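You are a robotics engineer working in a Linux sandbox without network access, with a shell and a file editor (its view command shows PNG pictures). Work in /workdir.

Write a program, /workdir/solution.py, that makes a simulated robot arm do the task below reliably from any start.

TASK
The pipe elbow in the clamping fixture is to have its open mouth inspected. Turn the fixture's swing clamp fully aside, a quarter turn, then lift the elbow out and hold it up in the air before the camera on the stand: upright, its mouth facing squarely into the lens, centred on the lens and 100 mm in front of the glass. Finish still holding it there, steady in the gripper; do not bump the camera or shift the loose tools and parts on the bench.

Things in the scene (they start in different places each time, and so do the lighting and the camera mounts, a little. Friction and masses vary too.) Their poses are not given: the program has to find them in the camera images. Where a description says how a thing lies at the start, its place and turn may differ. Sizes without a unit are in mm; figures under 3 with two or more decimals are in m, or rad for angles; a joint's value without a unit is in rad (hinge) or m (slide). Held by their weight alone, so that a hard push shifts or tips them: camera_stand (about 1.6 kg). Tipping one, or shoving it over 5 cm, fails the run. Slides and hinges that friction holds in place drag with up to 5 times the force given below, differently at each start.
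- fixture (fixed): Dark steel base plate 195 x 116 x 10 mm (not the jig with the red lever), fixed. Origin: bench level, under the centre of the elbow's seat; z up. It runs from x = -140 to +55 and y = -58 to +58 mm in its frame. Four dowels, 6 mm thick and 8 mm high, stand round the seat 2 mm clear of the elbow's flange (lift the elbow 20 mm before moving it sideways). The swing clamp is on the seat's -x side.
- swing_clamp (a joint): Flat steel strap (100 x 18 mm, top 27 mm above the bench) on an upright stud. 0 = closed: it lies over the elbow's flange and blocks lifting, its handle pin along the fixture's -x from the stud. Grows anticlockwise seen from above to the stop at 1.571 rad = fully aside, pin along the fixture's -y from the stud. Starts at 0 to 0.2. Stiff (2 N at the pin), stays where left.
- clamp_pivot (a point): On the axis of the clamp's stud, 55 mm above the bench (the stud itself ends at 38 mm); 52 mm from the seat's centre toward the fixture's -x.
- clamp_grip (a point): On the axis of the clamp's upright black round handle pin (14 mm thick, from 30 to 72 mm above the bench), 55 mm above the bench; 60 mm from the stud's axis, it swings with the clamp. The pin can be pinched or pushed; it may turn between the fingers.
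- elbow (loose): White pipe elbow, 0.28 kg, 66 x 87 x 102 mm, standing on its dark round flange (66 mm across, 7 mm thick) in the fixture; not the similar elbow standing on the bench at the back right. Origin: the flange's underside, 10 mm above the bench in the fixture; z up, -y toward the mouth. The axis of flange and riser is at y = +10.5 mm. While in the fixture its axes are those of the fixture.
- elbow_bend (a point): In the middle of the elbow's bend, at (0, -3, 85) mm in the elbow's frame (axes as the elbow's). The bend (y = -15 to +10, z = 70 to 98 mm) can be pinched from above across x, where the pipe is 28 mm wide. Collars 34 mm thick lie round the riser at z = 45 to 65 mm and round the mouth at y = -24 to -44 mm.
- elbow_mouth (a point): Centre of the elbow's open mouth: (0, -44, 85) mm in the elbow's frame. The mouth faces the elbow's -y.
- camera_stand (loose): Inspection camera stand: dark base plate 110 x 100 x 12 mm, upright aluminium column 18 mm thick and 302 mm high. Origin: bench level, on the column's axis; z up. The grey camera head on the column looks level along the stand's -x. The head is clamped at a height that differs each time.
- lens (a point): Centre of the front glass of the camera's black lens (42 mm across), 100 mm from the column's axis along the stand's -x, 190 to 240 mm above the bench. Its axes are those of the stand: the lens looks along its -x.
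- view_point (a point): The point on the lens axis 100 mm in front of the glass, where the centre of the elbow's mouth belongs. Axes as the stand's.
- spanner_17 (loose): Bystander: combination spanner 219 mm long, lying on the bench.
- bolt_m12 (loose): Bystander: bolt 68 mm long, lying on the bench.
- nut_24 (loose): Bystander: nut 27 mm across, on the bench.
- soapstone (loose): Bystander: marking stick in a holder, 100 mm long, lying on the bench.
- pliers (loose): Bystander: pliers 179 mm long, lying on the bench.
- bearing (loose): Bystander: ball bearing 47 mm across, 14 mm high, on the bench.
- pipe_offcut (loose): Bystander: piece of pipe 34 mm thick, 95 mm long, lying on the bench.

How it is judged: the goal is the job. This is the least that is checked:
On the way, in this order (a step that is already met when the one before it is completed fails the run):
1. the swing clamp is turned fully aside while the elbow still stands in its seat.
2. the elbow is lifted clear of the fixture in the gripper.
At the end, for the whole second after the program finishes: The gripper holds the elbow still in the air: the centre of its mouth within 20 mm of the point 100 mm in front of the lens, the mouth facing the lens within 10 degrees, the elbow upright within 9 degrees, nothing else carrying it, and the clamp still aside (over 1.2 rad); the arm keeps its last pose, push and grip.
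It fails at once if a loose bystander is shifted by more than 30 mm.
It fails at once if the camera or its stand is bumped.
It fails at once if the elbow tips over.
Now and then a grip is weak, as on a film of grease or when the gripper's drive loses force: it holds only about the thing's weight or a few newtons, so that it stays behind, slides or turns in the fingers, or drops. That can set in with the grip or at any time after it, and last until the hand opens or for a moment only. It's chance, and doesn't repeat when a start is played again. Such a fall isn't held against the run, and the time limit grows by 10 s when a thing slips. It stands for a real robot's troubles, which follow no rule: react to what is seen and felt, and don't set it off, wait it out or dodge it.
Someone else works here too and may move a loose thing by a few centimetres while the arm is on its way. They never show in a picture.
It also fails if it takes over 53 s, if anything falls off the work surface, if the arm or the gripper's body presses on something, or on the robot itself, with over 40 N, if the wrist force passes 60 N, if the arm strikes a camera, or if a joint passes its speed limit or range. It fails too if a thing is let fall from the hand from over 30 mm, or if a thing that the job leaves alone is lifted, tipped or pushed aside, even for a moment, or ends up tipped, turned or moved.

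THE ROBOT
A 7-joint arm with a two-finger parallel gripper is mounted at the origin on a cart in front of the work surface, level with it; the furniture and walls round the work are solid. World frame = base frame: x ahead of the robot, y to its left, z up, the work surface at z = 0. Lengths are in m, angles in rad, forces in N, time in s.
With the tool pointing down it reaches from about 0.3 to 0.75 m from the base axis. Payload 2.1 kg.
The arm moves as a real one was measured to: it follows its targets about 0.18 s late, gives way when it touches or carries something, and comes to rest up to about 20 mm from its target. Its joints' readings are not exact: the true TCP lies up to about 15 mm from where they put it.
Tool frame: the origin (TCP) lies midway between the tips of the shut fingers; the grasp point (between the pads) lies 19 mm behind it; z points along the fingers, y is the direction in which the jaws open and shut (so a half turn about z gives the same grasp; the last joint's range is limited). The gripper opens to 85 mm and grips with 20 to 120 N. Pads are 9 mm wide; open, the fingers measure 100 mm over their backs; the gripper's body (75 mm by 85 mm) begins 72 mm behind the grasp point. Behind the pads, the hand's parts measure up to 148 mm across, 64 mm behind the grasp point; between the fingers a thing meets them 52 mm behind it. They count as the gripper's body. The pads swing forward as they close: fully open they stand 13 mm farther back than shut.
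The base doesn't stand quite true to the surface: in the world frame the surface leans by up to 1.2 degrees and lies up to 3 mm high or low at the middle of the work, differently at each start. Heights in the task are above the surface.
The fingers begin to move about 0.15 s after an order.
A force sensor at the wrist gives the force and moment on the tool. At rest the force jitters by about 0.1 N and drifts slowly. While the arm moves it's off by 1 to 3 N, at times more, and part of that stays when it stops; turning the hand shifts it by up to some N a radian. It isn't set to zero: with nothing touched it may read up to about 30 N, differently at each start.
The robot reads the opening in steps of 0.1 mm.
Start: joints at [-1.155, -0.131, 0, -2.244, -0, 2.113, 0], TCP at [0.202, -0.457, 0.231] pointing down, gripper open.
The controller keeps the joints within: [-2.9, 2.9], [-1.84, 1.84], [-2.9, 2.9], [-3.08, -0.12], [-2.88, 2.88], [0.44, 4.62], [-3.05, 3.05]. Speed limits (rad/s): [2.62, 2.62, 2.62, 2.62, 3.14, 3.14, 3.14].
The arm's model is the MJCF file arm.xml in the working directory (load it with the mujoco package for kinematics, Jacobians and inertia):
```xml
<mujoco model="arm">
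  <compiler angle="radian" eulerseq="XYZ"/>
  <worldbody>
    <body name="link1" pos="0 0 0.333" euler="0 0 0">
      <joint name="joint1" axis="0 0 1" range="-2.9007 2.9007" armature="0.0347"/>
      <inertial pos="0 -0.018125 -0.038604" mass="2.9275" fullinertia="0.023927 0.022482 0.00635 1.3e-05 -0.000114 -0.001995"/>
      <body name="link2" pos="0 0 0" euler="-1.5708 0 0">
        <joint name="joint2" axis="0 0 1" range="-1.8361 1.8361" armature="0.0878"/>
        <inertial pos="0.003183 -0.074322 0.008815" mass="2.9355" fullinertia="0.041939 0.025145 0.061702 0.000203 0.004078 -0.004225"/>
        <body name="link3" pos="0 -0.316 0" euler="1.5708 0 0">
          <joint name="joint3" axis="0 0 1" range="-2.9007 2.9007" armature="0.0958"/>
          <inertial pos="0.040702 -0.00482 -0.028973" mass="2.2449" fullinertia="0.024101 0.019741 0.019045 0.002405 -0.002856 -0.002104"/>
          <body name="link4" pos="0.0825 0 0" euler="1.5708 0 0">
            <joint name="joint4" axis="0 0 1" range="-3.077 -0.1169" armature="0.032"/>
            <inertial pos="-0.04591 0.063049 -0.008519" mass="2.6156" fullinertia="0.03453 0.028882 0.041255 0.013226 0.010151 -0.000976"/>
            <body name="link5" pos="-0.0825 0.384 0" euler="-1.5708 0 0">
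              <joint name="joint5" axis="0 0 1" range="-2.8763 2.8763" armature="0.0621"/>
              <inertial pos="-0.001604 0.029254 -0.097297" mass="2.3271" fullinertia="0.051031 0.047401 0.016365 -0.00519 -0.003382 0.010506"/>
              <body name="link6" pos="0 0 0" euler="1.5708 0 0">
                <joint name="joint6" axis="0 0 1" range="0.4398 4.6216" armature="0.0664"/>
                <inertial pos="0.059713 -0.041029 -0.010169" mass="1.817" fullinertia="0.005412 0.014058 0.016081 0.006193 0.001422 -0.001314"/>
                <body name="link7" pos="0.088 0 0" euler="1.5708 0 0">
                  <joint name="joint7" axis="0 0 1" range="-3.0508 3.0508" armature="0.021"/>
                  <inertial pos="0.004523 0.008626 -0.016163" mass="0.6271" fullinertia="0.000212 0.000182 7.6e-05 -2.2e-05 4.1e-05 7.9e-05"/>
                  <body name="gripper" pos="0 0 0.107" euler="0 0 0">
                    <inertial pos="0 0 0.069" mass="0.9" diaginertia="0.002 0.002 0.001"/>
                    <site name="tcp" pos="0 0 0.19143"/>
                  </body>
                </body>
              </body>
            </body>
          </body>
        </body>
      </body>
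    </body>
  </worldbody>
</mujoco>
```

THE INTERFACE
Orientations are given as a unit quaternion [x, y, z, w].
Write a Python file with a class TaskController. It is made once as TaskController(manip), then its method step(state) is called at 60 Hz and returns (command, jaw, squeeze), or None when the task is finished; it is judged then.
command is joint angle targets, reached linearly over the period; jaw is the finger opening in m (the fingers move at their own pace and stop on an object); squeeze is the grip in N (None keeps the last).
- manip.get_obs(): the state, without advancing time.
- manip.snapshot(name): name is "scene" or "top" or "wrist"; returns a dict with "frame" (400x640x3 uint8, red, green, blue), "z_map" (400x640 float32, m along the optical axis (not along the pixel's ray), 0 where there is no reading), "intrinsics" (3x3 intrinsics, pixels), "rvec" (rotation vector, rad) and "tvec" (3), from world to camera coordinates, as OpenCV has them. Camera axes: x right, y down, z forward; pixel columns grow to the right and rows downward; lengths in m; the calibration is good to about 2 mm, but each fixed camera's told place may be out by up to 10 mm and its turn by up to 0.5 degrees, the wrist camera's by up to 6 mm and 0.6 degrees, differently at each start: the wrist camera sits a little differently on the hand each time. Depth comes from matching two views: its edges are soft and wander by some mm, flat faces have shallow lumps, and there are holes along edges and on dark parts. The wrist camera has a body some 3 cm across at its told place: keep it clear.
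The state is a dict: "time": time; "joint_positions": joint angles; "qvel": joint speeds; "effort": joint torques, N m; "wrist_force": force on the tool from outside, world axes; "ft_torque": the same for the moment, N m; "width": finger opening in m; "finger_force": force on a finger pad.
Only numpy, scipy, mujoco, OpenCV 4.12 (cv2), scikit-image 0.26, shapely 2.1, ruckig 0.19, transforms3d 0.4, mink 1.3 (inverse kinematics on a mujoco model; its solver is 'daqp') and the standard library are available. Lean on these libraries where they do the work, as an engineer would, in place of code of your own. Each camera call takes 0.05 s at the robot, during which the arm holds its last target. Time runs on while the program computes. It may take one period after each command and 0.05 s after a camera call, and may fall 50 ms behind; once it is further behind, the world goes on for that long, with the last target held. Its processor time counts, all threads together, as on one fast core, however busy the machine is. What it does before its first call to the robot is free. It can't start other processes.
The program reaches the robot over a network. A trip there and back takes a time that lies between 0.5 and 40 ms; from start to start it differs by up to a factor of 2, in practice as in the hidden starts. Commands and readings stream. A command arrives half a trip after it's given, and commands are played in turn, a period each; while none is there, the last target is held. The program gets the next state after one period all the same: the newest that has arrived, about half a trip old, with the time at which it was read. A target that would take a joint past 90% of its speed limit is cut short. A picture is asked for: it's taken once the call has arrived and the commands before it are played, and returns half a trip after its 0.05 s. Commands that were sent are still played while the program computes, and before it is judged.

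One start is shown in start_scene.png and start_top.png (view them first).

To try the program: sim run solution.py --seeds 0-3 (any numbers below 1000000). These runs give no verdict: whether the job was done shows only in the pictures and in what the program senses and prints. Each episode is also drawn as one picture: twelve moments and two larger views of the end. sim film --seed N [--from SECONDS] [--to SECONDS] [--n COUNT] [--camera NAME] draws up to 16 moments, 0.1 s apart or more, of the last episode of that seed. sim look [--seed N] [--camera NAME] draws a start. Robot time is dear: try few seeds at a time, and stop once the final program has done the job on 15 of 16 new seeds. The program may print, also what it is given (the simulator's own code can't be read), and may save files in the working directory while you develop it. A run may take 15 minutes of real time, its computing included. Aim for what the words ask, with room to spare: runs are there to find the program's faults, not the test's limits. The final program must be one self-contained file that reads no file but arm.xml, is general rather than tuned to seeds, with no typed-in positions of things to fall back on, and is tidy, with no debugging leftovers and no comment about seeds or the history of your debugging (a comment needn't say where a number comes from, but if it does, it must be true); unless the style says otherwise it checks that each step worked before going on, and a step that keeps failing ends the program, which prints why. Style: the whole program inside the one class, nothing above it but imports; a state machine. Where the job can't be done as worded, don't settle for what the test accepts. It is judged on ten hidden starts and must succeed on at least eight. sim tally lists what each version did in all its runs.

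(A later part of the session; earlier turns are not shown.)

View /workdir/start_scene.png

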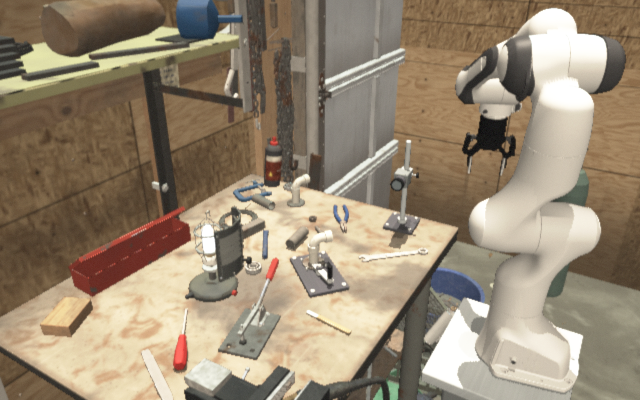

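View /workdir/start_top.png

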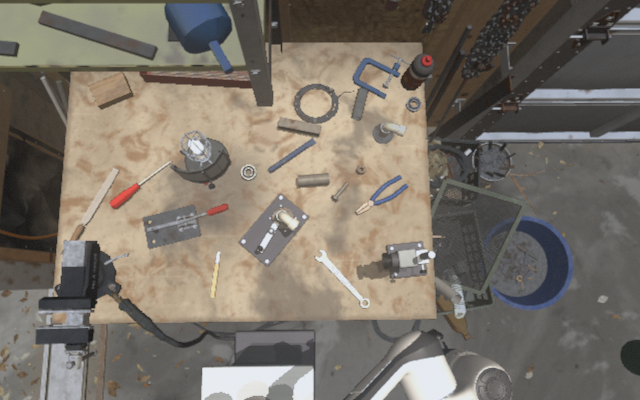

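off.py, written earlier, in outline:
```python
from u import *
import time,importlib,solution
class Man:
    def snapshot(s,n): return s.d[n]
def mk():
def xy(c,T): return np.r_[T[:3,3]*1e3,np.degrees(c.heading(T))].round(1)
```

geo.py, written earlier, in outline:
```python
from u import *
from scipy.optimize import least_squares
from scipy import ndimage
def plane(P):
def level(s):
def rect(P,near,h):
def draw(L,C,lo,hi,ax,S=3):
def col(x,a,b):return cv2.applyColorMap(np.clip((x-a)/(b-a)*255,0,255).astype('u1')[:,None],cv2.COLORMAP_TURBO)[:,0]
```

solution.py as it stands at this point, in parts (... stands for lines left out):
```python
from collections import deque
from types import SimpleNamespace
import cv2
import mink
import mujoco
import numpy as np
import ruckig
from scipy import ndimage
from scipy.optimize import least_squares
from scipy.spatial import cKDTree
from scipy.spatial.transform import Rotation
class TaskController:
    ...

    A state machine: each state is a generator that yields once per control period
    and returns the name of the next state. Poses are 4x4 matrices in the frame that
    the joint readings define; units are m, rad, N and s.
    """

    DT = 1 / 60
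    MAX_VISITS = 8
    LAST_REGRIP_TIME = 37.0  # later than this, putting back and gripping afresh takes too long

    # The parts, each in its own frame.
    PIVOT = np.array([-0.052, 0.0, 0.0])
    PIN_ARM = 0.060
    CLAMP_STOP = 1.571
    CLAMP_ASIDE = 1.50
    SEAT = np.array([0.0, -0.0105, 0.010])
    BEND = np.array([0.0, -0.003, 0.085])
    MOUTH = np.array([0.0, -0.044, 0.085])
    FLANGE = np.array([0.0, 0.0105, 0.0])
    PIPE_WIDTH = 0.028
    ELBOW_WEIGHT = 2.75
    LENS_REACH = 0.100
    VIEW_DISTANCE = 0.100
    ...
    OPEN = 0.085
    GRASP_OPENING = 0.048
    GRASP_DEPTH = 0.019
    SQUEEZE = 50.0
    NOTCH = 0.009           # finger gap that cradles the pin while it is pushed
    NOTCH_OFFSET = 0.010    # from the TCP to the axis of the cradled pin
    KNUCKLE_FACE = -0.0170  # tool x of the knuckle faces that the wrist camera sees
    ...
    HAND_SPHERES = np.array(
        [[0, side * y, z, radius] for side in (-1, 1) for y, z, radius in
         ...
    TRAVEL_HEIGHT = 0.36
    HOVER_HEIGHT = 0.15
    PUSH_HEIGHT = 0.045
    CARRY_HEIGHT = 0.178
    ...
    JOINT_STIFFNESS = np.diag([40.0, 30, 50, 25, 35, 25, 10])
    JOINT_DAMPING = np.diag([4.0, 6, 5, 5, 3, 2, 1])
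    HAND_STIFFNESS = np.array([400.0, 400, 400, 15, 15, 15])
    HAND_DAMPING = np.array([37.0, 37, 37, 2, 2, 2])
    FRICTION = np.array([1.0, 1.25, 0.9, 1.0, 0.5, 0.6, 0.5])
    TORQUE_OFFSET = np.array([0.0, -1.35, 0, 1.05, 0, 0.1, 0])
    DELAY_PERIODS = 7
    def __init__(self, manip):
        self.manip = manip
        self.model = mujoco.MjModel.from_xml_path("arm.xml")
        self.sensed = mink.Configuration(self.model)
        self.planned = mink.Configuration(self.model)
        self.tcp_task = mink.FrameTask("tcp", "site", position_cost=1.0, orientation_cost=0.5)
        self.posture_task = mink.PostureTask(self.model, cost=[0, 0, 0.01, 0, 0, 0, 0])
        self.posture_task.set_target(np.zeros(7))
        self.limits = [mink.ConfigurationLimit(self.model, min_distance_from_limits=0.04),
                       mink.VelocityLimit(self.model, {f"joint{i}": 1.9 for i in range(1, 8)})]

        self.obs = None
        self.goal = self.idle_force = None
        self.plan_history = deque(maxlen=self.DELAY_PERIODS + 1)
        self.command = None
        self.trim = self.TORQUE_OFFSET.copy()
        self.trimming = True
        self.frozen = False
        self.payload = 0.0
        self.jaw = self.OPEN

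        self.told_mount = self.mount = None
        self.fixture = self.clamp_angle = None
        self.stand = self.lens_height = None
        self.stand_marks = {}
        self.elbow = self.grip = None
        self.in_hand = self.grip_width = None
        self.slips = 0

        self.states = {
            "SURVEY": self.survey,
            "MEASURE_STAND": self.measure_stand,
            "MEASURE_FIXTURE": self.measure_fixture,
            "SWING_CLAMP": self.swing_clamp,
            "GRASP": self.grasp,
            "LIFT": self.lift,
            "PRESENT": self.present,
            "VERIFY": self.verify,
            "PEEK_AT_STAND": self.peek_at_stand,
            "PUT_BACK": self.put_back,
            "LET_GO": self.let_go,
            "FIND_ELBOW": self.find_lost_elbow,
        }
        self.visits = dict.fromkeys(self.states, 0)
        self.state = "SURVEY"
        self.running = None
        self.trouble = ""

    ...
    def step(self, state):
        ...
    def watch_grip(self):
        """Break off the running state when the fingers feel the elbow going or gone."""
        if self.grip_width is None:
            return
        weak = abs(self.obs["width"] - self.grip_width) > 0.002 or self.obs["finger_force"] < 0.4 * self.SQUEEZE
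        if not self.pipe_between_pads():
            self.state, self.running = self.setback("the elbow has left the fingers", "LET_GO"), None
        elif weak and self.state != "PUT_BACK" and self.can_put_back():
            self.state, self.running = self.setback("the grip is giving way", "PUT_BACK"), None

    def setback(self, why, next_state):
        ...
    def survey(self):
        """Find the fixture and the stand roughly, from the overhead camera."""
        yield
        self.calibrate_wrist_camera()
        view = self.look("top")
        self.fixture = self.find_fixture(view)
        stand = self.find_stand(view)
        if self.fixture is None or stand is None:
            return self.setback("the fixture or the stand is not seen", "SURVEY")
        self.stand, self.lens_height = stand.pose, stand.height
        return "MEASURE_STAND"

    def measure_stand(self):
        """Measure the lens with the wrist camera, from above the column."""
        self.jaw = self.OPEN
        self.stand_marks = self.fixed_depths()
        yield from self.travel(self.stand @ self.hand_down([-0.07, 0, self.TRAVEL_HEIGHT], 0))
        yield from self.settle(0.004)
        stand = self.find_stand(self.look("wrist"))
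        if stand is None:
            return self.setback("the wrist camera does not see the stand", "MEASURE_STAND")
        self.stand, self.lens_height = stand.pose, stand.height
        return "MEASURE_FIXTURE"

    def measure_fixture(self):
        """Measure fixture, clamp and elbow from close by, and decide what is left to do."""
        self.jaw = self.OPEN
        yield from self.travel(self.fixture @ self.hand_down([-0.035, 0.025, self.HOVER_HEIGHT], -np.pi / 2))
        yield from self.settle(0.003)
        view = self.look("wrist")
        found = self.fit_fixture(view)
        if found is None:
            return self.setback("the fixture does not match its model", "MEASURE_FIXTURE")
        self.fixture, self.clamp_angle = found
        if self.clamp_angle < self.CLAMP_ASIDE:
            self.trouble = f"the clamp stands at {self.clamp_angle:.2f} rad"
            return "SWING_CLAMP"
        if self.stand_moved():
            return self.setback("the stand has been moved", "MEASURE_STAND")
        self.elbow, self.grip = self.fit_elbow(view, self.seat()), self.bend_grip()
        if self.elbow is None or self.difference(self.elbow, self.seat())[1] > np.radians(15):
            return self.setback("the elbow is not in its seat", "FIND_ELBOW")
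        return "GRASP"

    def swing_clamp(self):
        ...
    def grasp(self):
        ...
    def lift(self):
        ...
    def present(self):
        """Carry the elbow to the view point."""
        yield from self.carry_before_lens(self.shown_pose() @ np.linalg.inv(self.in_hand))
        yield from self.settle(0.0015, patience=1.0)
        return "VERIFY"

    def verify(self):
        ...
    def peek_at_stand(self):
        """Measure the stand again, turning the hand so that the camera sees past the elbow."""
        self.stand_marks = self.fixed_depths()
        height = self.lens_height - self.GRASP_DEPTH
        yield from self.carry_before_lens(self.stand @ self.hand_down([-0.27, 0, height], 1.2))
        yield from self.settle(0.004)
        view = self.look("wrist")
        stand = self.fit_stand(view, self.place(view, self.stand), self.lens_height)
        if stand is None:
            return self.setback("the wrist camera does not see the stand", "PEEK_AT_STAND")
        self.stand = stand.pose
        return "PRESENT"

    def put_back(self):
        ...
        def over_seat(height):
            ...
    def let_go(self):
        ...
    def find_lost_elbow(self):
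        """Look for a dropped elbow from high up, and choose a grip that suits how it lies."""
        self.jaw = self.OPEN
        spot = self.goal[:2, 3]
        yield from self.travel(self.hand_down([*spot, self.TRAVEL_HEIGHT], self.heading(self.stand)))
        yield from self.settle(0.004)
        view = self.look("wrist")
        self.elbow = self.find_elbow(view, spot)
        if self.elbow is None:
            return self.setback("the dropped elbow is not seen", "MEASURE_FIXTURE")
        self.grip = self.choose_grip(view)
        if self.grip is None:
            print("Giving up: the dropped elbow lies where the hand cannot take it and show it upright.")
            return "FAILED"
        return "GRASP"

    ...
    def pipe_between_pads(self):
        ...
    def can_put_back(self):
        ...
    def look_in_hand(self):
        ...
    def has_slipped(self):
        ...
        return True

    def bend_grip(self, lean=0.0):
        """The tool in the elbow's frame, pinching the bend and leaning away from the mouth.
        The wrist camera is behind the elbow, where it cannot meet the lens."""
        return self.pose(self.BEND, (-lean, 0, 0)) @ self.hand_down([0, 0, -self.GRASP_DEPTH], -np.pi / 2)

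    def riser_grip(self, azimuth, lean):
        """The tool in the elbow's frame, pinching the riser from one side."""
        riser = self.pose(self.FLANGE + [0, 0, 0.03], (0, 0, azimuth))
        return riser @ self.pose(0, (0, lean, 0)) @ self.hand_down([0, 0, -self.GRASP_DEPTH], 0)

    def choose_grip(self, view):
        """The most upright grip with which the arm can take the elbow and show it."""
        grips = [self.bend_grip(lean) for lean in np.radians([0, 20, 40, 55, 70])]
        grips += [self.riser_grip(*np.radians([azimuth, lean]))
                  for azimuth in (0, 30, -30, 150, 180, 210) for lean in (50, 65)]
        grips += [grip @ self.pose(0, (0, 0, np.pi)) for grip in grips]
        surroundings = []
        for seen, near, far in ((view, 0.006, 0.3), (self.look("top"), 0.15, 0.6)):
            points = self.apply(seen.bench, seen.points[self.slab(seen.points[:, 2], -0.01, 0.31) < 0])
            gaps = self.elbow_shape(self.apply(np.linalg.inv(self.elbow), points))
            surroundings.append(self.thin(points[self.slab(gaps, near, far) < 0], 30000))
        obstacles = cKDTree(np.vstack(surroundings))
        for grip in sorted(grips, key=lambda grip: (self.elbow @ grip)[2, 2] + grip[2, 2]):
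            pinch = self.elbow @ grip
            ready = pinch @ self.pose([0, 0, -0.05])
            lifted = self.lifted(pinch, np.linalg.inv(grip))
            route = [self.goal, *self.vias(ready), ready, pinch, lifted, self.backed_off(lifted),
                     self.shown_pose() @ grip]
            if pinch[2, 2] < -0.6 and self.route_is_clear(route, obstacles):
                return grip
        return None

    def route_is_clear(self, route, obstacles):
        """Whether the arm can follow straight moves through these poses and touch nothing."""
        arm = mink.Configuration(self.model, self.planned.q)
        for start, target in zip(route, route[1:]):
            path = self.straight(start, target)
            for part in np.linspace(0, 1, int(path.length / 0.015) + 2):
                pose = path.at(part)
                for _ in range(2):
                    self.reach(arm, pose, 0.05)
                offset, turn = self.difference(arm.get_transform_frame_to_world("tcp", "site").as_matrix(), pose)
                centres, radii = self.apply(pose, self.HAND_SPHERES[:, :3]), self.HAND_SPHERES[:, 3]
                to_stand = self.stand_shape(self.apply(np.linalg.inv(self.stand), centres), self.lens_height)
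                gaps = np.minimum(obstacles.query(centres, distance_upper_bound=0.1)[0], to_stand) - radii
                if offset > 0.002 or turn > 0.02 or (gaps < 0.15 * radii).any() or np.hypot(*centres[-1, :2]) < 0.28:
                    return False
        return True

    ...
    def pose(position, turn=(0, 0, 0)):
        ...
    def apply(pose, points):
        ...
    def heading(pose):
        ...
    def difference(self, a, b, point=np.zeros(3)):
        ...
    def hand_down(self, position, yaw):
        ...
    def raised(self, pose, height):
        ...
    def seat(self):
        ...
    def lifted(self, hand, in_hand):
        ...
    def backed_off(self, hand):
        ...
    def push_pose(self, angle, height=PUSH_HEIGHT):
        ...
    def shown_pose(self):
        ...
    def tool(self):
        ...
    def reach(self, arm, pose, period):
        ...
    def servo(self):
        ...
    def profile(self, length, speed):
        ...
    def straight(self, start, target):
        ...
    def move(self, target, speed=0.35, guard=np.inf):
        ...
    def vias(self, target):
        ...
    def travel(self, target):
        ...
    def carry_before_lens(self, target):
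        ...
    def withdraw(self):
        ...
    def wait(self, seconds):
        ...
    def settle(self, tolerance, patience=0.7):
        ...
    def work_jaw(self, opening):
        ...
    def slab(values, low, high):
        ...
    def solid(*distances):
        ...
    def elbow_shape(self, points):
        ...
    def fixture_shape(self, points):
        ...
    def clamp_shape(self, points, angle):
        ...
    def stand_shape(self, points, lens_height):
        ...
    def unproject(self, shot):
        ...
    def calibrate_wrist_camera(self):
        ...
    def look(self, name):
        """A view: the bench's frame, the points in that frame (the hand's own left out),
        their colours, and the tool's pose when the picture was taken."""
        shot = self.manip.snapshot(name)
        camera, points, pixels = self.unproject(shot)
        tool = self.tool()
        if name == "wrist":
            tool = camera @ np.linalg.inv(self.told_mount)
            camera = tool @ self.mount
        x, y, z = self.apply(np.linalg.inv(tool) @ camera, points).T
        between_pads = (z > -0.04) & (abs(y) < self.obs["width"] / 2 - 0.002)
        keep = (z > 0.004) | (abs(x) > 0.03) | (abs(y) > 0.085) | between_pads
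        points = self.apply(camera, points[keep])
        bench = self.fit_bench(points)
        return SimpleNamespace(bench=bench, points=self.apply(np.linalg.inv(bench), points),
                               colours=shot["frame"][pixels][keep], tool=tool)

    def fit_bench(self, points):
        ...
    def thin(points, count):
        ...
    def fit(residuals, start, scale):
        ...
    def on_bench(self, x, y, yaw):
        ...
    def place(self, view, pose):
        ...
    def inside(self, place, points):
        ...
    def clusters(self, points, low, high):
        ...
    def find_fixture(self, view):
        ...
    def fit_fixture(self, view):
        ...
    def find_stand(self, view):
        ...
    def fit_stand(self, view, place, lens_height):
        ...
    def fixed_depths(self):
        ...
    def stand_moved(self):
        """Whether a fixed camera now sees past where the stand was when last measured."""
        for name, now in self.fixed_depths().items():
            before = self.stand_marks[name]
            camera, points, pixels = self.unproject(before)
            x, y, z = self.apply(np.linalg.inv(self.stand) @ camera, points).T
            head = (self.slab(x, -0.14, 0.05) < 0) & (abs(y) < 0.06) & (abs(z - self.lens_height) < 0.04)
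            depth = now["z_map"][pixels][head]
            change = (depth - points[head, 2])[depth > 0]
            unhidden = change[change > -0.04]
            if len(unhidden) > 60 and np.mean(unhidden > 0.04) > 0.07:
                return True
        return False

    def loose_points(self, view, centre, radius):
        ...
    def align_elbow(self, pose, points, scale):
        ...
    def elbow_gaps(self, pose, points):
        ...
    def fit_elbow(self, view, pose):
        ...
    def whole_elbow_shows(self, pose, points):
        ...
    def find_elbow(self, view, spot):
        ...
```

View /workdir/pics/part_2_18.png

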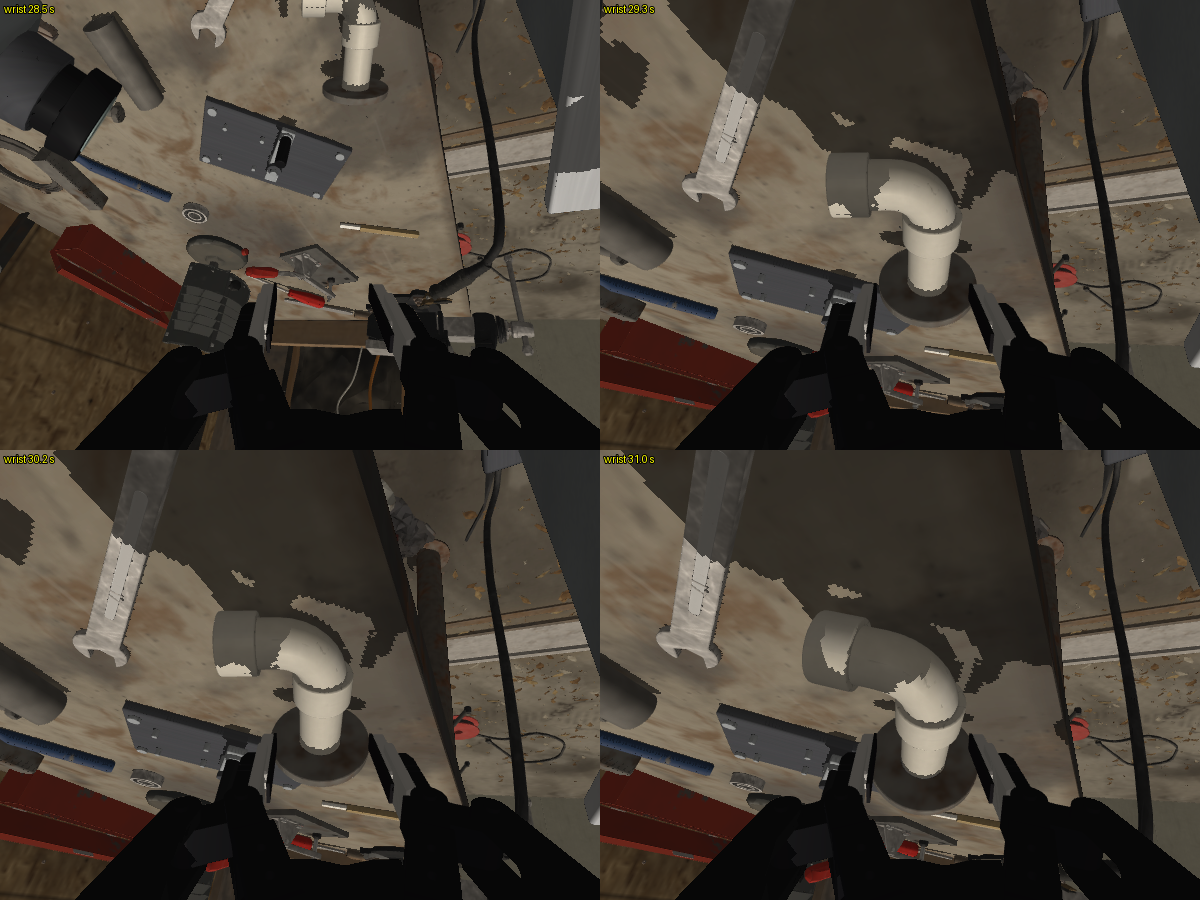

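```bash
cd /workdir; python - <<'E'
s=open('solution.py').read()
def rep(a,b):
    global s
    assert a in s,a
    s=s.replace(a,b)
rep('''            unhidden = change[change > -0.04]
            if len(unhidden) > 60 and np.mean(unhidden > 0.04) > 0.07:
''','''            if np.sum(change > 0.04) > 12 + 0.04 * np.sum(change > -0.04):
''')
rep('''        if not self.pipe_between_pads():
            self.state, self.running''','''        if not weak:
            self.last_held = self.goal[:2, 3]
        if not self.pipe_between_pads():
            self.state, self.running''')
rep("self.in_hand = self.grip_width = None\n        self.slips","self.in_hand = self.grip_width = self.last_held = None\n        self.slips")
rep('''        spot = self.goal[:2, 3]
        yield from self.travel(self.hand_down([*spot, self.TRAVEL_HEIGHT], self.heading(self.stand)))
''','''        spot = self.fixture[:2, 3] if self.last_held is None else self.last_held
        spot = spot + self.stand[:2, 0] * (0.05, 0.13, -0.05)[(self.visits[self.state] - 1) % 3]
        yield from self.travel(self.hand_down([*spot, self.TRAVEL_HEIGHT], self.heading(self.stand)))
''')
rep('"the dropped elbow is not seen", "MEASURE_FIXTURE"','"the dropped elbow is not seen", "FIND_ELBOW"')
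rep('''        riser = self.pose(self.FLANGE + [0, 0, 0.03], (0, 0, azimuth))
        return riser @ self.pose(0, (0, lean, 0)) @ self.hand_down([0, 0, -self.GRASP_DEPTH], 0)''','''        riser = self.pose(self.FLANGE + [0, 0, 0.028], (0, 0, azimuth))
        return riser @ self.pose(0, (0, lean, 0)) @ self.hand_down([0, 0, -0.010], 0)''')
rep('f"joint{i}": 1.9','f"joint{i}": 1.7');rep("self.reach(arm, pose, 0.05)","self.reach(arm, pose, 0.025)")
rep("MAX_VISITS = 8","MAX_VISITS = 7")
open('solution.py','w').write(s)
w=open('wrap.txt').read()
w=w.replace("shots=s._shots,","shots=s._shots[-22:],")
open('wrap.txt','w').write(w)
E
cat > peek.txt <<'E'

_Dbg = TaskController
class TaskController(_Dbg):
    _true = None
    def stand_moved(s):
        if s._true is None and s.state == ('LIFT' if s.idle_force[0] > 0 else 'VERIFY'):
            s._true = s.stand.copy(); a = s.idle_force[1] * 100
            s.stand = s.stand @ s.on_bench(.04*np.cos(a), .04*np.sin(a), .1); return True
        if s._true is not None: print('   stand vs first measurement', s._p(np.linalg.inv(s._true @ s.pose([-.2,0,.2])) @ s.stand @ s.pose([-.2,0,.2])))
        return _Dbg.stand_moved(s)
E
cat solution.py wrap.txt drop.txt > dbg_drop.py; cat solution.py wrap.txt peek.txt > dbg_peek.py; sim run dbg_drop.py --seeds 14,18 > o.txt;  sim run dbg_peek.py --seeds 24,22 >> o.txt; grep -vE "fixture \(" o.txt
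```

```text
seed 14: stopped at 53.00 s: out of time (53.0 s, 2.85 s of it while the program computed)
  peaks (forces smoothed over 0.04 s; joint_speed as a share of its limit): {'wrist_N': 11.02, 'joint_speed': 0.57}
  printed:
    drop tick 117
    tag 5.73_26723
    0.0 SURVEY 
    0.0 MEASURE_STAND 
    3.3 MEASURE_FIXTURE [477.0, -342.8, 7.2, 0.3, -1.4, -77.6]
    6.5 SWING_CLAMP 
    13.6 MEASURE_FIXTURE 
    14.7 GRASP 
       17.5 held [0.3, 0.6, -0.8, 0.0, 0.0, 0.4] w 24.1 ff 51.9
    17.5 LIFT 
       18.3 held [0.7, 0.4, -0.9, -0.1, -0.1, -0.5] w 24.1 ff 51.4
       19.3 held [0.7, 0.5, -0.9, -0.1, -0.2, -0.2] w 24.1 ff 51.4
    19.3 PRESENT 
    20.2 s, PRESENT: the grip is giving way; going to PUT_BACK
       20.2 held [-0.3, 0.7, -3.2, 0.1, 0.5, 0.1] w 26.4 ff 5.0
    20.2 PUT_BACK 
    20.8 s, PUT_BACK: the elbow has left the fingers; going to LET_GO
    20.8 LET_GO 
    21.6 MEASURE_FIXTURE 
    22.4 s, MEASURE_FIXTURE: the elbow is not in its seat; going to FIND_ELBOW
    22.4 FIND_ELBOW 
       elbow [337.9, -77.2, 34.5, -147.3, 74.3, 132.7] [-0.96 -0.15 -0.23] grip (array([ 0.78,  0.45, -0.42]), array([0.37, 0.21, 0.91]))
    24.8 GRASP 
    30.4 s, GRASP: the fingers closed to 39 mm with 44 N; going to LET_GO
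    30.4 LET_GO 
    31.8 FIND_ELBOW 
       elbow [344.0, -76.8, 34.2, -147.7, 74.5, 132.8] [-0.96 -0.14 -0.23] grip (array([ 0.78,  0.45, -0.42]), array([0.37, 0.21, 0.91]))
    34.3 GRASP 
    40.0 s, GRASP: the fingers closed to 39 mm with 44 N; going to LET_GO
    40.0 LET_GO 
    41.3 FIND_ELBOW 
    43.8 s, FIND_ELBOW: the dropped elbow is not seen; going to FIND_ELBOW
       elbow [353.2, -75.2, 35.3, -144.5, 73.0, 135.9] [-0.96 -0.17 -0.24] grip (array([ 0.78,  0.45, -0.42]), array([0.37, 0.21, 0.91]))
    45.4 GRASP 
    49.8 s, GRASP: the fingers met something beside the elbow; going to LET_GO
    49.8 LET_GO 
    51.1 FIND_ELBOW 
seed 18: stopped at 53.00 s: out of time (53.0 s, 1.92 s of it while the program computed)
  peaks (forces smoothed over 0.04 s; joint_speed as a share of its limit): {'wrist_N': 15.89, 'joint_speed': 0.84}
  printed:
    drop tick 135
    tag -4.95_26723
    0.0 SURVEY 
    0.0 MEASURE_STAND 
    2.9 MEASURE_FIXTURE [440.9, -409.7, 6.0, 0.7, -1.2, -68.7]
    6.2 SWING_CLAMP 
    13.2 MEASURE_FIXTURE 
    14.2 GRASP 
       17.0 held [0.5, 0.1, -1.3, -0.0, -0.1, 0.1] w 23.8 ff 50.8
    17.0 LIFT 
       17.8 held [0.8, 0.1, -1.3, -0.1, -0.3, 0.4] w 23.8 ff 50.4
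       18.8 held [0.8, 0.1, -1.3, -0.1, -0.2, 0.2] w 23.8 ff 50.4
    18.8 PRESENT 
    20.0 s, PRESENT: the grip is giving way; going to PUT_BACK
       20.0 held [0.1, 0.1, -3.5, -0.1, 0.1, 0.4] w 27.5 ff 0.0
    20.0 PUT_BACK 
    20.5 s, PUT_BACK: the elbow has left the fingers; going to LET_GO
    20.5 LET_GO 
    21.3 FIND_ELBOW 
       elbow [363.4, -159.4, 37.0, -143.4, -71.4, -152.9] [ 0.95 -0.19 -0.26] grip (array([-0.91,  0.  , -0.42]), array([ 0.42,  0.  , -0.91]))
    23.9 GRASP 
    29.3 s, GRASP: the fingers met something beside the elbow; going to LET_GO
    29.3 LET_GO 
    30.6 FIND_ELBOW 
       elbow [360.6, -155.2, 35.6, -143.9, -72.1, -151.7] [ 0.95 -0.18 -0.25] grip (array([-0.91,  0.  , -0.42]), array([ 0.42,  0.  , -0.91]))
    35.0 GRASP 
    40.8 s, GRASP: the fingers met something beside the elbow; going to LET_GO
    40.8 LET_GO 
    42.1 FIND_ELBOW 
       elbow [364.3, -149.3, 38.1, -143.5, -70.2, -152.5] [ 0.94 -0.2  -0.27] grip (array([-0.91,  0.  , -0.42]), array([ 0.42,  0.  , -0.91]))
    46.4 GRASP 
    51.8 s, GRASP: the fingers met something beside the elbow; going to LET_GO
    51.8 LET_GO 
seed 14 drawn, picture: /workdir/pics/film_36_14.png
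seed 18 drawn, picture: /workdir/pics/film_36_18.png
2 run
seed 24: ran (35.15 s, 1.08 s of it while the program computed)
  peaks (forces smoothed over 0.04 s; joint_speed as a share of its limit): {'wrist_N': 16.15, 'joint_speed': 0.42}; upsets: ['camera_stand was moved 35 mm at 7.1 s']
  printed:
    tag -1.79_26849
    0.0 SURVEY 
    0.0 MEASURE_STAND 
    3.5 MEASURE_FIXTURE [592.4, -357.9, 3.2, 0.7, -0.4, -67.1]
    6.4 SWING_CLAMP 
    13.7 MEASURE_FIXTURE 
    15.0 s, MEASURE_FIXTURE: the stand has been moved; going to MEASURE_STAND
    15.0 MEASURE_STAND 
    17.7 MEASURE_FIXTURE [559.8, -372.4, 2.6, 0.6, -0.4, -66.6]
    20.5 GRASP 
       23.3 held [0.1, 0.5, -1.4, -0.2, 0.0, 0.3] w 24.2 ff 52.6
    23.3 LIFT 
       24.1 held [0.2, 0.8, -1.5, -0.1, -0.0, 0.1] w 24.2 ff 52.1
       25.2 held [0.4, 1.1, -1.5, 0.1, -0.0, -0.1] w 24.2 ff 52.1
    25.2 PRESENT 
    27.4 VERIFY 
       27.5 held [0.4, 0.9, -1.4, -0.0, -0.2, 0.2] w 24.2 ff 52.1
       27.9 held [-0.2, 0.9, -1.4, -0.0, 0.3, 0.4] w 24.2 ff 52.1
    27.9 s, VERIFY: the stand has been moved; going to PEEK_AT_STAND
    27.9 PEEK_AT_STAND 
    30.6 PRESENT 
    33.0 VERIFY 
       33.1 held [0.4, 0.8, -1.4, -0.1, -0.2, 0.4] w 24.2 ff 52.2
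       33.6 held [0.3, 0.9, -1.4, -0.1, -0.0, 0.4] w 24.2 ff 52.2
       stand vs first measurement [-14.6, 15.3, 1.9, 0.5, -0.1, -1.6]
    Done: the mouth is 0.2 mm and 0.5 deg from its place, by the wrist camera.
    33.6 DONE 
    least gap to stand (0.023, 9, 'SWING_CLAMP', 10.25)
seed 22: ran (29.12 s, 0.94 s of it while the program computed)
  peaks (forces smoothed over 0.04 s; joint_speed as a share of its limit): {'wrist_N': 19.65, 'joint_speed': 0.41}
  printed:
    tag -3.85_26849
    0.0 SURVEY 
    0.0 MEASURE_STAND 
    3.3 MEASURE_FIXTURE [524.9, -323.8, 7.3, -0.1, -1.1, -85.3]
    6.2 SWING_CLAMP 
    13.2 MEASURE_FIXTURE 
    14.3 GRASP 
       17.0 held [0.6, 0.7, -1.1, 0.1, 0.0, -0.9] w 24.2 ff 51.7
    17.0 LIFT 
       17.9 held [0.9, 0.7, -1.2, 0.1, -0.1, -0.8] w 24.2 ff 51.2
       19.0 held [0.7, 0.4, -1.2, -0.1, 0.0, -0.7] w 24.2 ff 51.2
    19.0 PRESENT 
    21.2 VERIFY 
       21.3 held [1.0, 0.8, -1.1, 0.2, -0.1, -1.1] w 24.2 ff 51.2
       21.9 held [0.7, 0.6, -1.1, 0.1, 0.1, -0.4] w 24.2 ff 51.2
    21.9 s, VERIFY: the stand has been moved; going to PEEK_AT_STAND
    21.9 PEEK_AT_STAND 
    24.4 PRESENT 
    26.7 VERIFY 
       26.8 held [0.8, 0.7, -1.1, 0.1, -0.0, -0.3] w 24.2 ff 51.2
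       27.4 held [0.7, 0.6, -1.2, 0.1, 0.1, -0.4] w 24.2 ff 51.2
       stand vs first measurement [-4.6, 3.3, 0.9, 0.0, 0.1, 0.3]
    Done: the mouth is 0.2 mm and 0.2 deg from its place, by the wrist camera.
    27.4 DONE 
    least gap to stand (0.067, 0, 'MEASURE_STAND', 2.7667)
seed 22 drawn, picture: /workdir/pics/film_38_22.png
seed 24 drawn, picture: /workdir/pics/film_38_24.png
2 run
```

```bash
cd /workdir; cat > off5.py <<'E'
from off import *
from geo import draw,col
rows=[]
for t in ('-1.79_26849','-3.85_26849'):
    d=pickle.load(open(f'data/run_{t}.pkl','rb'))
    m,c=mk();c.fixture,c.stand,c.lens_height,c.mount,c.told_mount=d['fixture'],d['stand'],d['h'],d['mount'],d['told'];c.clamp_angle=1.58
    for n,s,st,S in d['shots']:
        if n=='wrist' and 'STAND' in S:
            m.d={'wrist':s};c.obs=st;v=c.look('wrist')
            if S=='MEASURE_STAND': r=c.find_stand(v);c.stand=r.pose
            else: r=c.fit_stand(v,c.place(v,c.stand),c.lens_height)
            print(S,xy(c,r.pose),r.height,r.match,xy(c,d['stand']))
            if 'PEEK' in S:
                L=c.inside(c.place(v,d['stand']),v.points);L=L[np.argsort(L[:,2])]
                rows.append(np.hstack([s['frame'][...,::-1],draw(L,col(L[:,2],0,.03),(-100,-100),(100,100),(0,1),2),draw(L[abs(L[:,1])<.06],col(L[abs(L[:,1])<.06,1],-.05,.05),(-100,-10),(100,190),(0,2),2)]))
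cv2.imwrite('m.png',np.vstack(rows))
E
python off5.py
```

View /workdir/m.png

```text
MEASURE_STAND [ 559.8 -372.4    2.6  -66.6] 0.19055320338587795 0.9816933638443935 [ 564.7 -354.7    4.9  -68.2]
PEEK_AT_STAND [ 568.3 -365.7    5.   -67.4] 0.18586995243550739 0.9807209286538592 [ 564.7 -354.7    4.9  -68.2]
MEASURE_STAND [ 524.9 -323.8    7.3  -85.3] 0.21864351460959333 0.988828598787105 [ 528.9 -318.3    7.6  -85. ]
PEEK_AT_STAND [ 528.9 -318.3    7.6  -85. ] 0.21905169495215104 0.9896250642013353 [ 528.9 -318.3    7.6  -85. ]
```

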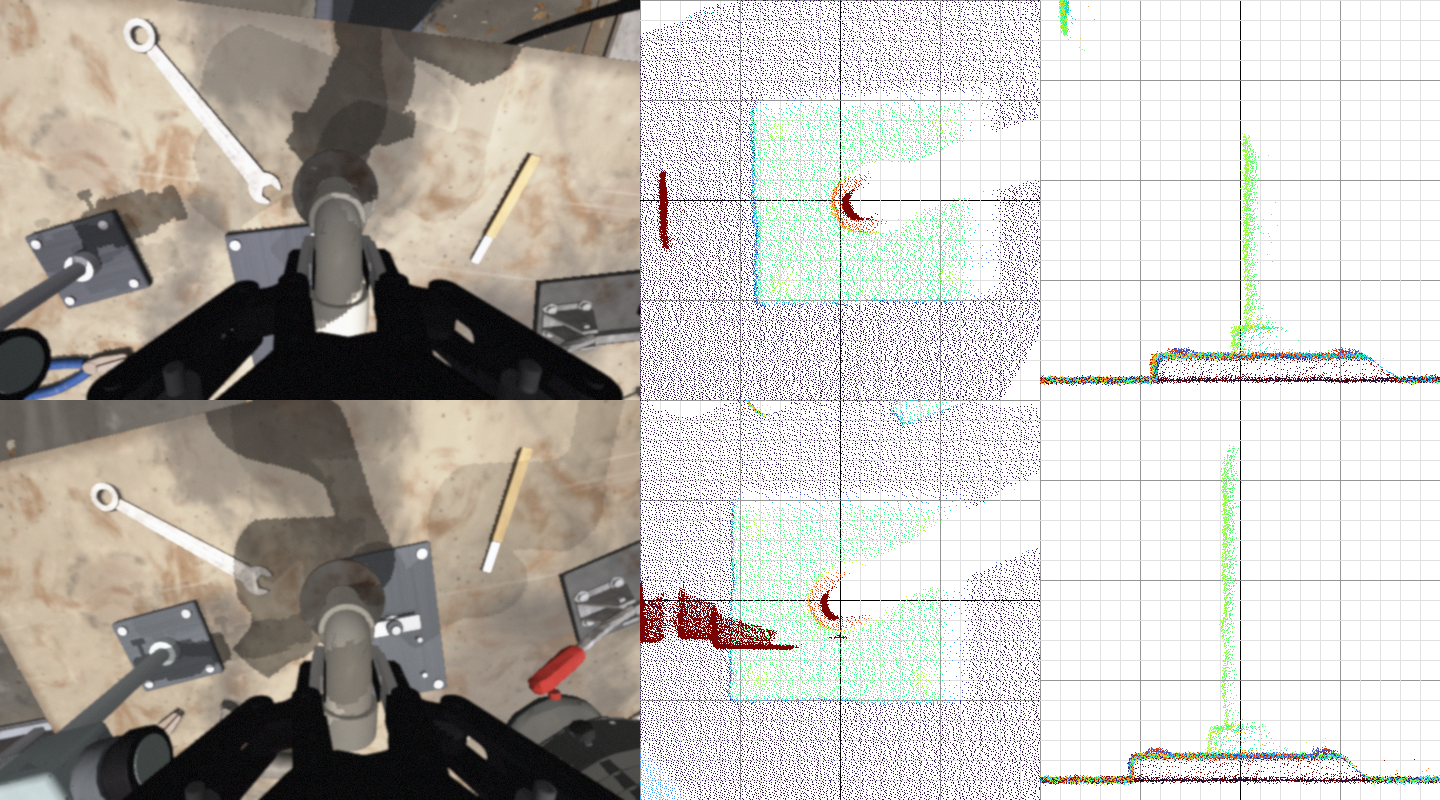

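```bash
cd /workdir; cat > off6.py <<'E'
from off import *
import os,sys
from scipy.spatial.transform import Rotation as Rot
sift=cv2.SIFT_create(contrastThreshold=.01)
def feats(c,s):
    cam,_,_=c.unproject(s);T=cam@np.linalg.inv(c.told_mount)@c.mount
    k,d=sift.detectAndCompute(cv2.cvtColor(s['frame'],cv2.COLOR_RGB2GRAY),None);uv=np.array([p.pt for p in k]);z=cv2.medianBlur(s['z_map'],5)[uv[:,1].round().astype(int),uv[:,0].round().astype(int)]
    P=c.apply(T,np.c_[uv,np.ones(len(uv))]@np.linalg.inv(s['intrinsics']).T*z[:,None]);m=(z>0)&(abs(P[:,2])<.06);return P[m],d[m]
def reg(A,B):
    ms=cv2.BFMatcher(crossCheck=True).match(A[1],B[1]);a=A[0][[m.queryIdx for m in ms]];b=B[0][[m.trainIdx for m in ms]]
    m=np.linalg.norm(a-b,axis=1)<.025;m&=np.linalg.norm(b-a-np.median((b-a)[m],0),axis=1)<.005
    for i in range(4):
        R=Rot.align_vectors(b[m]-b[m].mean(0),a[m]-a[m].mean(0))[0].as_matrix();t=b[m].mean(0)-R@a[m].mean(0);m=np.linalg.norm(a@R.T+t-b,axis=1)<.002
    T=np.eye(4);T[:3,:3]=R;T[:3,3]=t;return T,m.sum()
for f in sorted(glob.glob('data/run_*'),key=os.path.getmtime)[-int(sys.argv[1]):]:
    try:d=pickle.load(open(f,'rb'))
    except Exception: continue
    W=[x for x in d['shots'] if x[0]=='wrist'];a=[x for x in W if x[3]=='MEASURE_STAND'];b=[x for x in W if x[3]=='VERIFY']
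    if not a or not b: continue
    m,c=mk();c.fixture,c.stand,c.lens_height,c.mount,c.told_mount=d['fixture'],d['stand'],d['h'],d['mount'],d['told'];c.clamp_angle=1.58
    m.d={'wrist':a[-1][1]};c.obs=a[-1][2];r=c.find_stand(c.look('wrist'));T,n=reg(feats(c,a[-1][1]),feats(c,b[-1][1]))
    c.stand,c.lens_height=T@r.pose,r.height;m.d={'wrist':b[-1][1]};c.obs=b[-1][2];E=c.look('wrist').tool@d['in_hand'];e=np.linalg.inv(c.shown_pose())@E
    print(f[9:-4],n,'mouth err mm',((c.apply(e,c.MOUTH)-c.MOUTH)*1e3).round(1),'deg',np.degrees(Rot.from_matrix(e[:3,:3]).as_rotvec()).round(1),'peek' if any('PEEK' in x[3] for x in W) else '')
E
python off6.py 100
```

```text
1.35_25484 146 mouth err mm [-4.  -2.7 -2.4] deg [-0.1  0.5 -0.3] 
4.59_25484 133 mouth err mm [-6.8 -3.9 -1.7] deg [-0.2  0.2 -0.5] 
-0.34_25485 170 mouth err mm [-1.9 -2.8 -2.9] deg [-0.2  0.3 -0.4] 
4.19_25485 92 mouth err mm [-5.6 -3.9 -2.7] deg [-0.2  0.1  0.1] 
2.48_25637 112 mouth err mm [-3.9 -4.1 -4.4] deg [-0.1 -0.  -0.3] 
-4.68_25637 177 mouth err mm [-2.6 -2.3 -3.4] deg [-0.1  0.1  0.4] 
2.07_25637 104 mouth err mm [-2.4 -2.9 -3.1] deg [-0.3  0.4 -0.7] 
-10.39_25637 116 mouth err mm [-4.8 -1.8 -2.8] deg [-0.2  0.1 -0.3] 
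-0.16_25707 118 mouth err mm [-1.9 -3.  -2.6] deg [-0.2  0.3 -0. ] 
-4.64_25707 158 mouth err mm [-2.6 -1.4 -1.7] deg [-0.2  0.4 -0.5] 
2.95_25713 131 mouth err mm [-4.5 -0.7 -2.4] deg [-0.3  0.2 -0.2] 
-6.94_25782 113 mouth err mm [-3.8 -4.4 -1.6] deg [-0.2  0.4 -0.8] 
11.66_25994 181 mouth err mm [-1.4 -2.2 -2.4] deg [-0.1  0.5 -0.2] 
11.66_26165 181 mouth err mm [-1.2 -2.  -2.1] deg [-0.2  0.7  0.1] 
-10.39_26165 124 mouth err mm [-4.  -1.4 -2.6] deg [-0.1  0.5  0. ] 
5.06_26465 27 mouth err mm [-4.2 -8.9 -3.2] deg [ 0.5  0.5 -0.7] 
-3.85_26849 97 mouth err mm [-0.8  0.8 -0. ] deg [-0.1  0.3  0.3] peek
-1.79_26849 74 mouth err mm [ 9.  11.8  1.1] deg [-0.5 -0.4 -1.6] peek
```

```bash
cd /workdir; python - <<'E'
s=open('solution.py').read()
def rep(a,b):
    global s
    assert a in s,a
    s=s.replace(a,b)
def between(a,b,new):
    global s
    i=s.index(a);j=s.index(b,i) if b else len(s);s=s[:i]+new+s[j:]
between("    def riser_grip","    def choose_grip","")
between("        grips += [self.riser_grip","        grips += [grip @","")
rep("The most upright grip with","The most upright grip on the bend with")
rep("the dropped elbow lies where the hand cannot take it and show it upright.","the dropped elbow lies so that the hand cannot pinch its bend and show it.")
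rep('''        stand = self.find_stand(self.look("wrist"))
        if stand is None:
            return self.setback("the wrist camera does not see the stand", "MEASURE_STAND")
        self.stand, self.lens_height = stand.pose, stand.height
''','''        view = self.look("wrist")
        stand = self.find_stand(view)
        if stand is None or stand.match < 0.9:
            return self.setback("the wrist camera does not see the stand", "SURVEY")
        self.stand, self.lens_height = stand.pose, stand.height
        self.landmarks = self.bench_features(view)
''')
rep('''        stand = self.fit_stand(view, self.place(view, self.stand), self.lens_height)
        if stand is None:
            return self.setback("the wrist camera does not see the stand", "PEEK_AT_STAND")
        self.stand = stand.pose
''','''        stand = self.refind_stand(view)
        if stand is None or stand.match < 0.9:
            return self.setback("the wrist camera does not see the stand", "PEEK_AT_STAND")
        self.stand = stand.pose
        self.landmarks = self.bench_features(view)
''')
rep('''        """Carry the elbow to the view point."""
        yield from self.carry_before_lens(self.shown_pose() @ np.linalg.inv(self.in_hand))
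''','''        """Carry the elbow to the view point, then take out the error of the joint readings."""
        yield from self.carry_before_lens(self.shown_pose() @ np.linalg.inv(self.in_hand))
        yield from self.settle(0.004, patience=0.3)
        self.locate_stand_by_landmarks(self.look("wrist"))
        yield from self.move(self.shown_pose() @ np.linalg.inv(self.in_hand), speed=0.1)
''')
rep("        self.stand_marks = {}\n","        self.stand_marks = self.landmarks = None\n")
s=s.replace("stand_marks","stand_shots").replace("fixed_depths","fixed_shots")
rep('''colours=shot["frame"][pixels][keep], tool=tool)''','''colours=shot["frame"][pixels][keep], tool=tool, camera=camera, shot=shot)''')
rep("their colours, and the tool's pose when the picture was taken.","their colours, the picture, and the poses of tool and camera when it was taken.")
rep('''    def fixed_shots''','''    def refind_stand(self, view):
        """The stand near its last place, by its column, when the head is not all in view."""
        x, y, yaw = self.place(view, self.stand)
        near = np.hypot(*(view.points[:, :2] - [x, y]).T) < 0.08
        column = view.points[near & (self.slab(view.points[:, 2], 0.05, 0.13) < 0)]
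        if len(column) < 30:
            return None
        x, y = np.median(column[:, :2], axis=0) + 0.007 * self.stand[:2, 0]
        return self.fit_stand(view, [x, y, yaw], self.lens_height)

    def bench_features(self, view):
        """Marks on the bench: their places in the stand's frame, and their SIFT descriptors."""
        grey = cv2.cvtColor(view.shot["frame"], cv2.COLOR_RGB2GRAY)
        marks, descriptors = cv2.SIFT_create(contrastThreshold=0.01).detectAndCompute(grey, None)
        pixels = np.array([(*mark.pt, 1) for mark in marks])
        columns, rows, _ = pixels.astype(int).T
        depth = cv2.medianBlur(view.shot["z_map"], 5)[rows, columns]
        points = pixels @ np.linalg.inv(view.shot["intrinsics"]).T * depth[:, None]
        points = self.apply(np.linalg.inv(self.stand) @ view.camera, points)
        low = (depth > 0) & (abs(points[:, 2]) < 0.04)
        return points[low], descriptors[low]

    def locate_stand_by_landmarks(self, view):
        """The joint readings err differently from pose to pose. Place the stand as seen from
        here, through the marks on the bench that were in view when it was measured."""
        (then, known), (now, seen) = self.landmarks, self.bench_features(view)
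        pairs = cv2.BFMatcher(crossCheck=True).match(known, seen) if len(known) and len(seen) else []
        then, now = then[[pair.queryIdx for pair in pairs]], now[[pair.trainIdx for pair in pairs]]
        change, agree = np.eye(4), np.linalg.norm(now - then, axis=1) < 0.025
        for tolerance in (0.008, 0.004, 0.002, 0.002, 0.002):
            if agree.sum() < 25:
                print("Too few marks on the bench are recognised; relying on the joint readings.")
                return
            a, b = then[agree], now[agree]
            change[:3, :3] = Rotation.align_vectors(b - b.mean(0), a - a.mean(0))[0].as_matrix()
            change[:3, 3] = np.median(b - a @ change[:3, :3].T, axis=0)
            agree = np.linalg.norm(self.apply(change, then) - now, axis=1) < tolerance
        self.stand = self.stand @ change

    def fixed_shots''')
rep('''        yield
        self.calibrate_wrist_camera()
''','''        yield
        if self.mount is None:
            self.calibrate_wrist_camera()
''')
open('solution.py','w').write(s)
E
cat > off7.py <<'E'
from off import *
import os
rng=np.random.default_rng(0)
for f in sorted(glob.glob('data/run_*'),key=os.path.getmtime):
    try:d=pickle.load(open(f,'rb'))
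    except Exception: continue
    W=[x for x in d['shots'] if x[0]=='wrist'];a=[x for x in W if x[3]=='MEASURE_STAND'];b=[x for x in W if x[3]=='VERIFY'];p=[x for x in W if 'PEEK' in x[3]]
    if not a or not b: continue
    m,c=mk();c.fixture,c.stand,c.lens_height,c.mount,c.told_mount=d['fixture'],d['stand'],d['h'],d['mount'],d['told']
    def look(x): m.d={'wrist':x[1]};c.obs=x[2];return c.look('wrist')
    v=look(a[-1]);r=c.find_stand(v);c.stand=S0=r.pose;c.landmarks=c.bench_features(v);v=look(b[-1]);t=time.process_time();c.locate_stand_by_landmarks(v);t=time.process_time()-t
    V=c.pose([-.2,0,r.height]);rel=lambda A,B:xy(c,np.linalg.inv(A@V)@B@V);S1=c.stand
    print(f[9:-4],round(r.match,2),rel(S0,S1),round(t,2))
    if p:
        vp=look(p[-1])
        for k in range(6):
            an=rng.uniform(0,6.3);c.stand=S0@c.on_bench(.05*np.cos(an),.05*np.sin(an),rng.uniform(-.2,.2));q=c.refind_stand(vp)
            c.stand=q.pose;c.landmarks=c.bench_features(vp);c.locate_stand_by_landmarks(v);print('    peek',round(q.match,2),rel(S1,q.pose),rel(S1,c.stand))
E
OMP_NUM_THREADS=1 python off7.py
```

```text
1.35_25484 0.98 [-3.3  4.5  2.6  0.3] 0.21
4.59_25484 0.99 [-3.8  6.7  2.   0.4] 0.19
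-0.34_25485 0.98 [-3.3  2.1  2.5  0.3] 0.22
4.19_25485 0.98 [-4.5  5.4  2.7  0.3] 0.18
2.48_25637 0.99 [-4.8  4.2  3.2  0.3] 0.21
-4.68_25637 0.99 [-3.5  3.7  3.1  0.3] 0.23
2.07_25637 0.98 [-3.4  2.8  2.2  0.3] 0.18
-10.39_25637 0.99 [-2.6  5.2  2.8  0.3] 0.2
-0.16_25707 0.99 [-4.3  1.7  2.7  0.3] 0.24
-4.64_25707 0.98 [-2.4  2.3  1.5  0.3] 0.24
2.95_25713 0.99 [-1.9  5.2  2.2  0.3] 0.19
-6.94_25782 0.99 [-4.3  3.4  1.9  0.3] 0.19
11.66_25994 0.99 [-3.2  1.4  2.1  0.2] 0.22
11.66_26165 0.99 [-3.2  1.6  2.1  0.2] 0.21
-10.39_26165 0.99 [-2.5  4.9  2.6  0.3] 0.21
Too few marks on the bench are recognised; relying on the joint readings.
5.06_26465 0.99 [ 0.  0.  0. -0.] 0.29
-3.85_26849 0.99 [-4.   4.3  0.9  0.3] 0.22
    peek 0.99 [-0.6 -1.1  0.   0.1] [0.  0.  0.1 0.1]
    peek 0.99 [-0.5 -1.   0.   0. ] [0.1 0.1 0.1 0. ]
    peek 0.99 [-0.5 -1.2  0.   0.1] [ 0.1 -0.   0.1  0.1]
    peek 0.99 [-0.5 -1.   0.   0. ] [0.1 0.2 0.1 0. ]
    peek 0.99 [-0.5 -1.   0.   0. ] [0.1 0.2 0.1 0. ]
    peek 0.99 [-0.6 -1.2  0.   0.1] [ 0.1 -0.1  0.1  0.1]
-1.79_26849 0.98 [-2.7  6.5  0.8  0.4] 0.22
    peek 0.98 [-0.5  3.8  1.1 -0.8] [ 0.2  3.2  0.3 -0.8]
    peek 0.98 [-0.5  3.8  1.1 -0.8] [ 0.2  3.2  0.3 -0.8]
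    peek 0.98 [-0.4  4.7  1.1 -1. ] [ 0.2  4.   0.3 -1. ]
    peek 0.98 [-0.5  5.   1.1 -1.1] [ 0.2  4.4  0.3 -1.1]
    peek 0.98 [-0.5  5.   1.1 -1.1] [ 0.2  4.4  0.3 -1.1]
    peek 0.98 [-0.5  4.7  1.1 -1. ] [ 0.2  4.1  0.3 -1. ]
```

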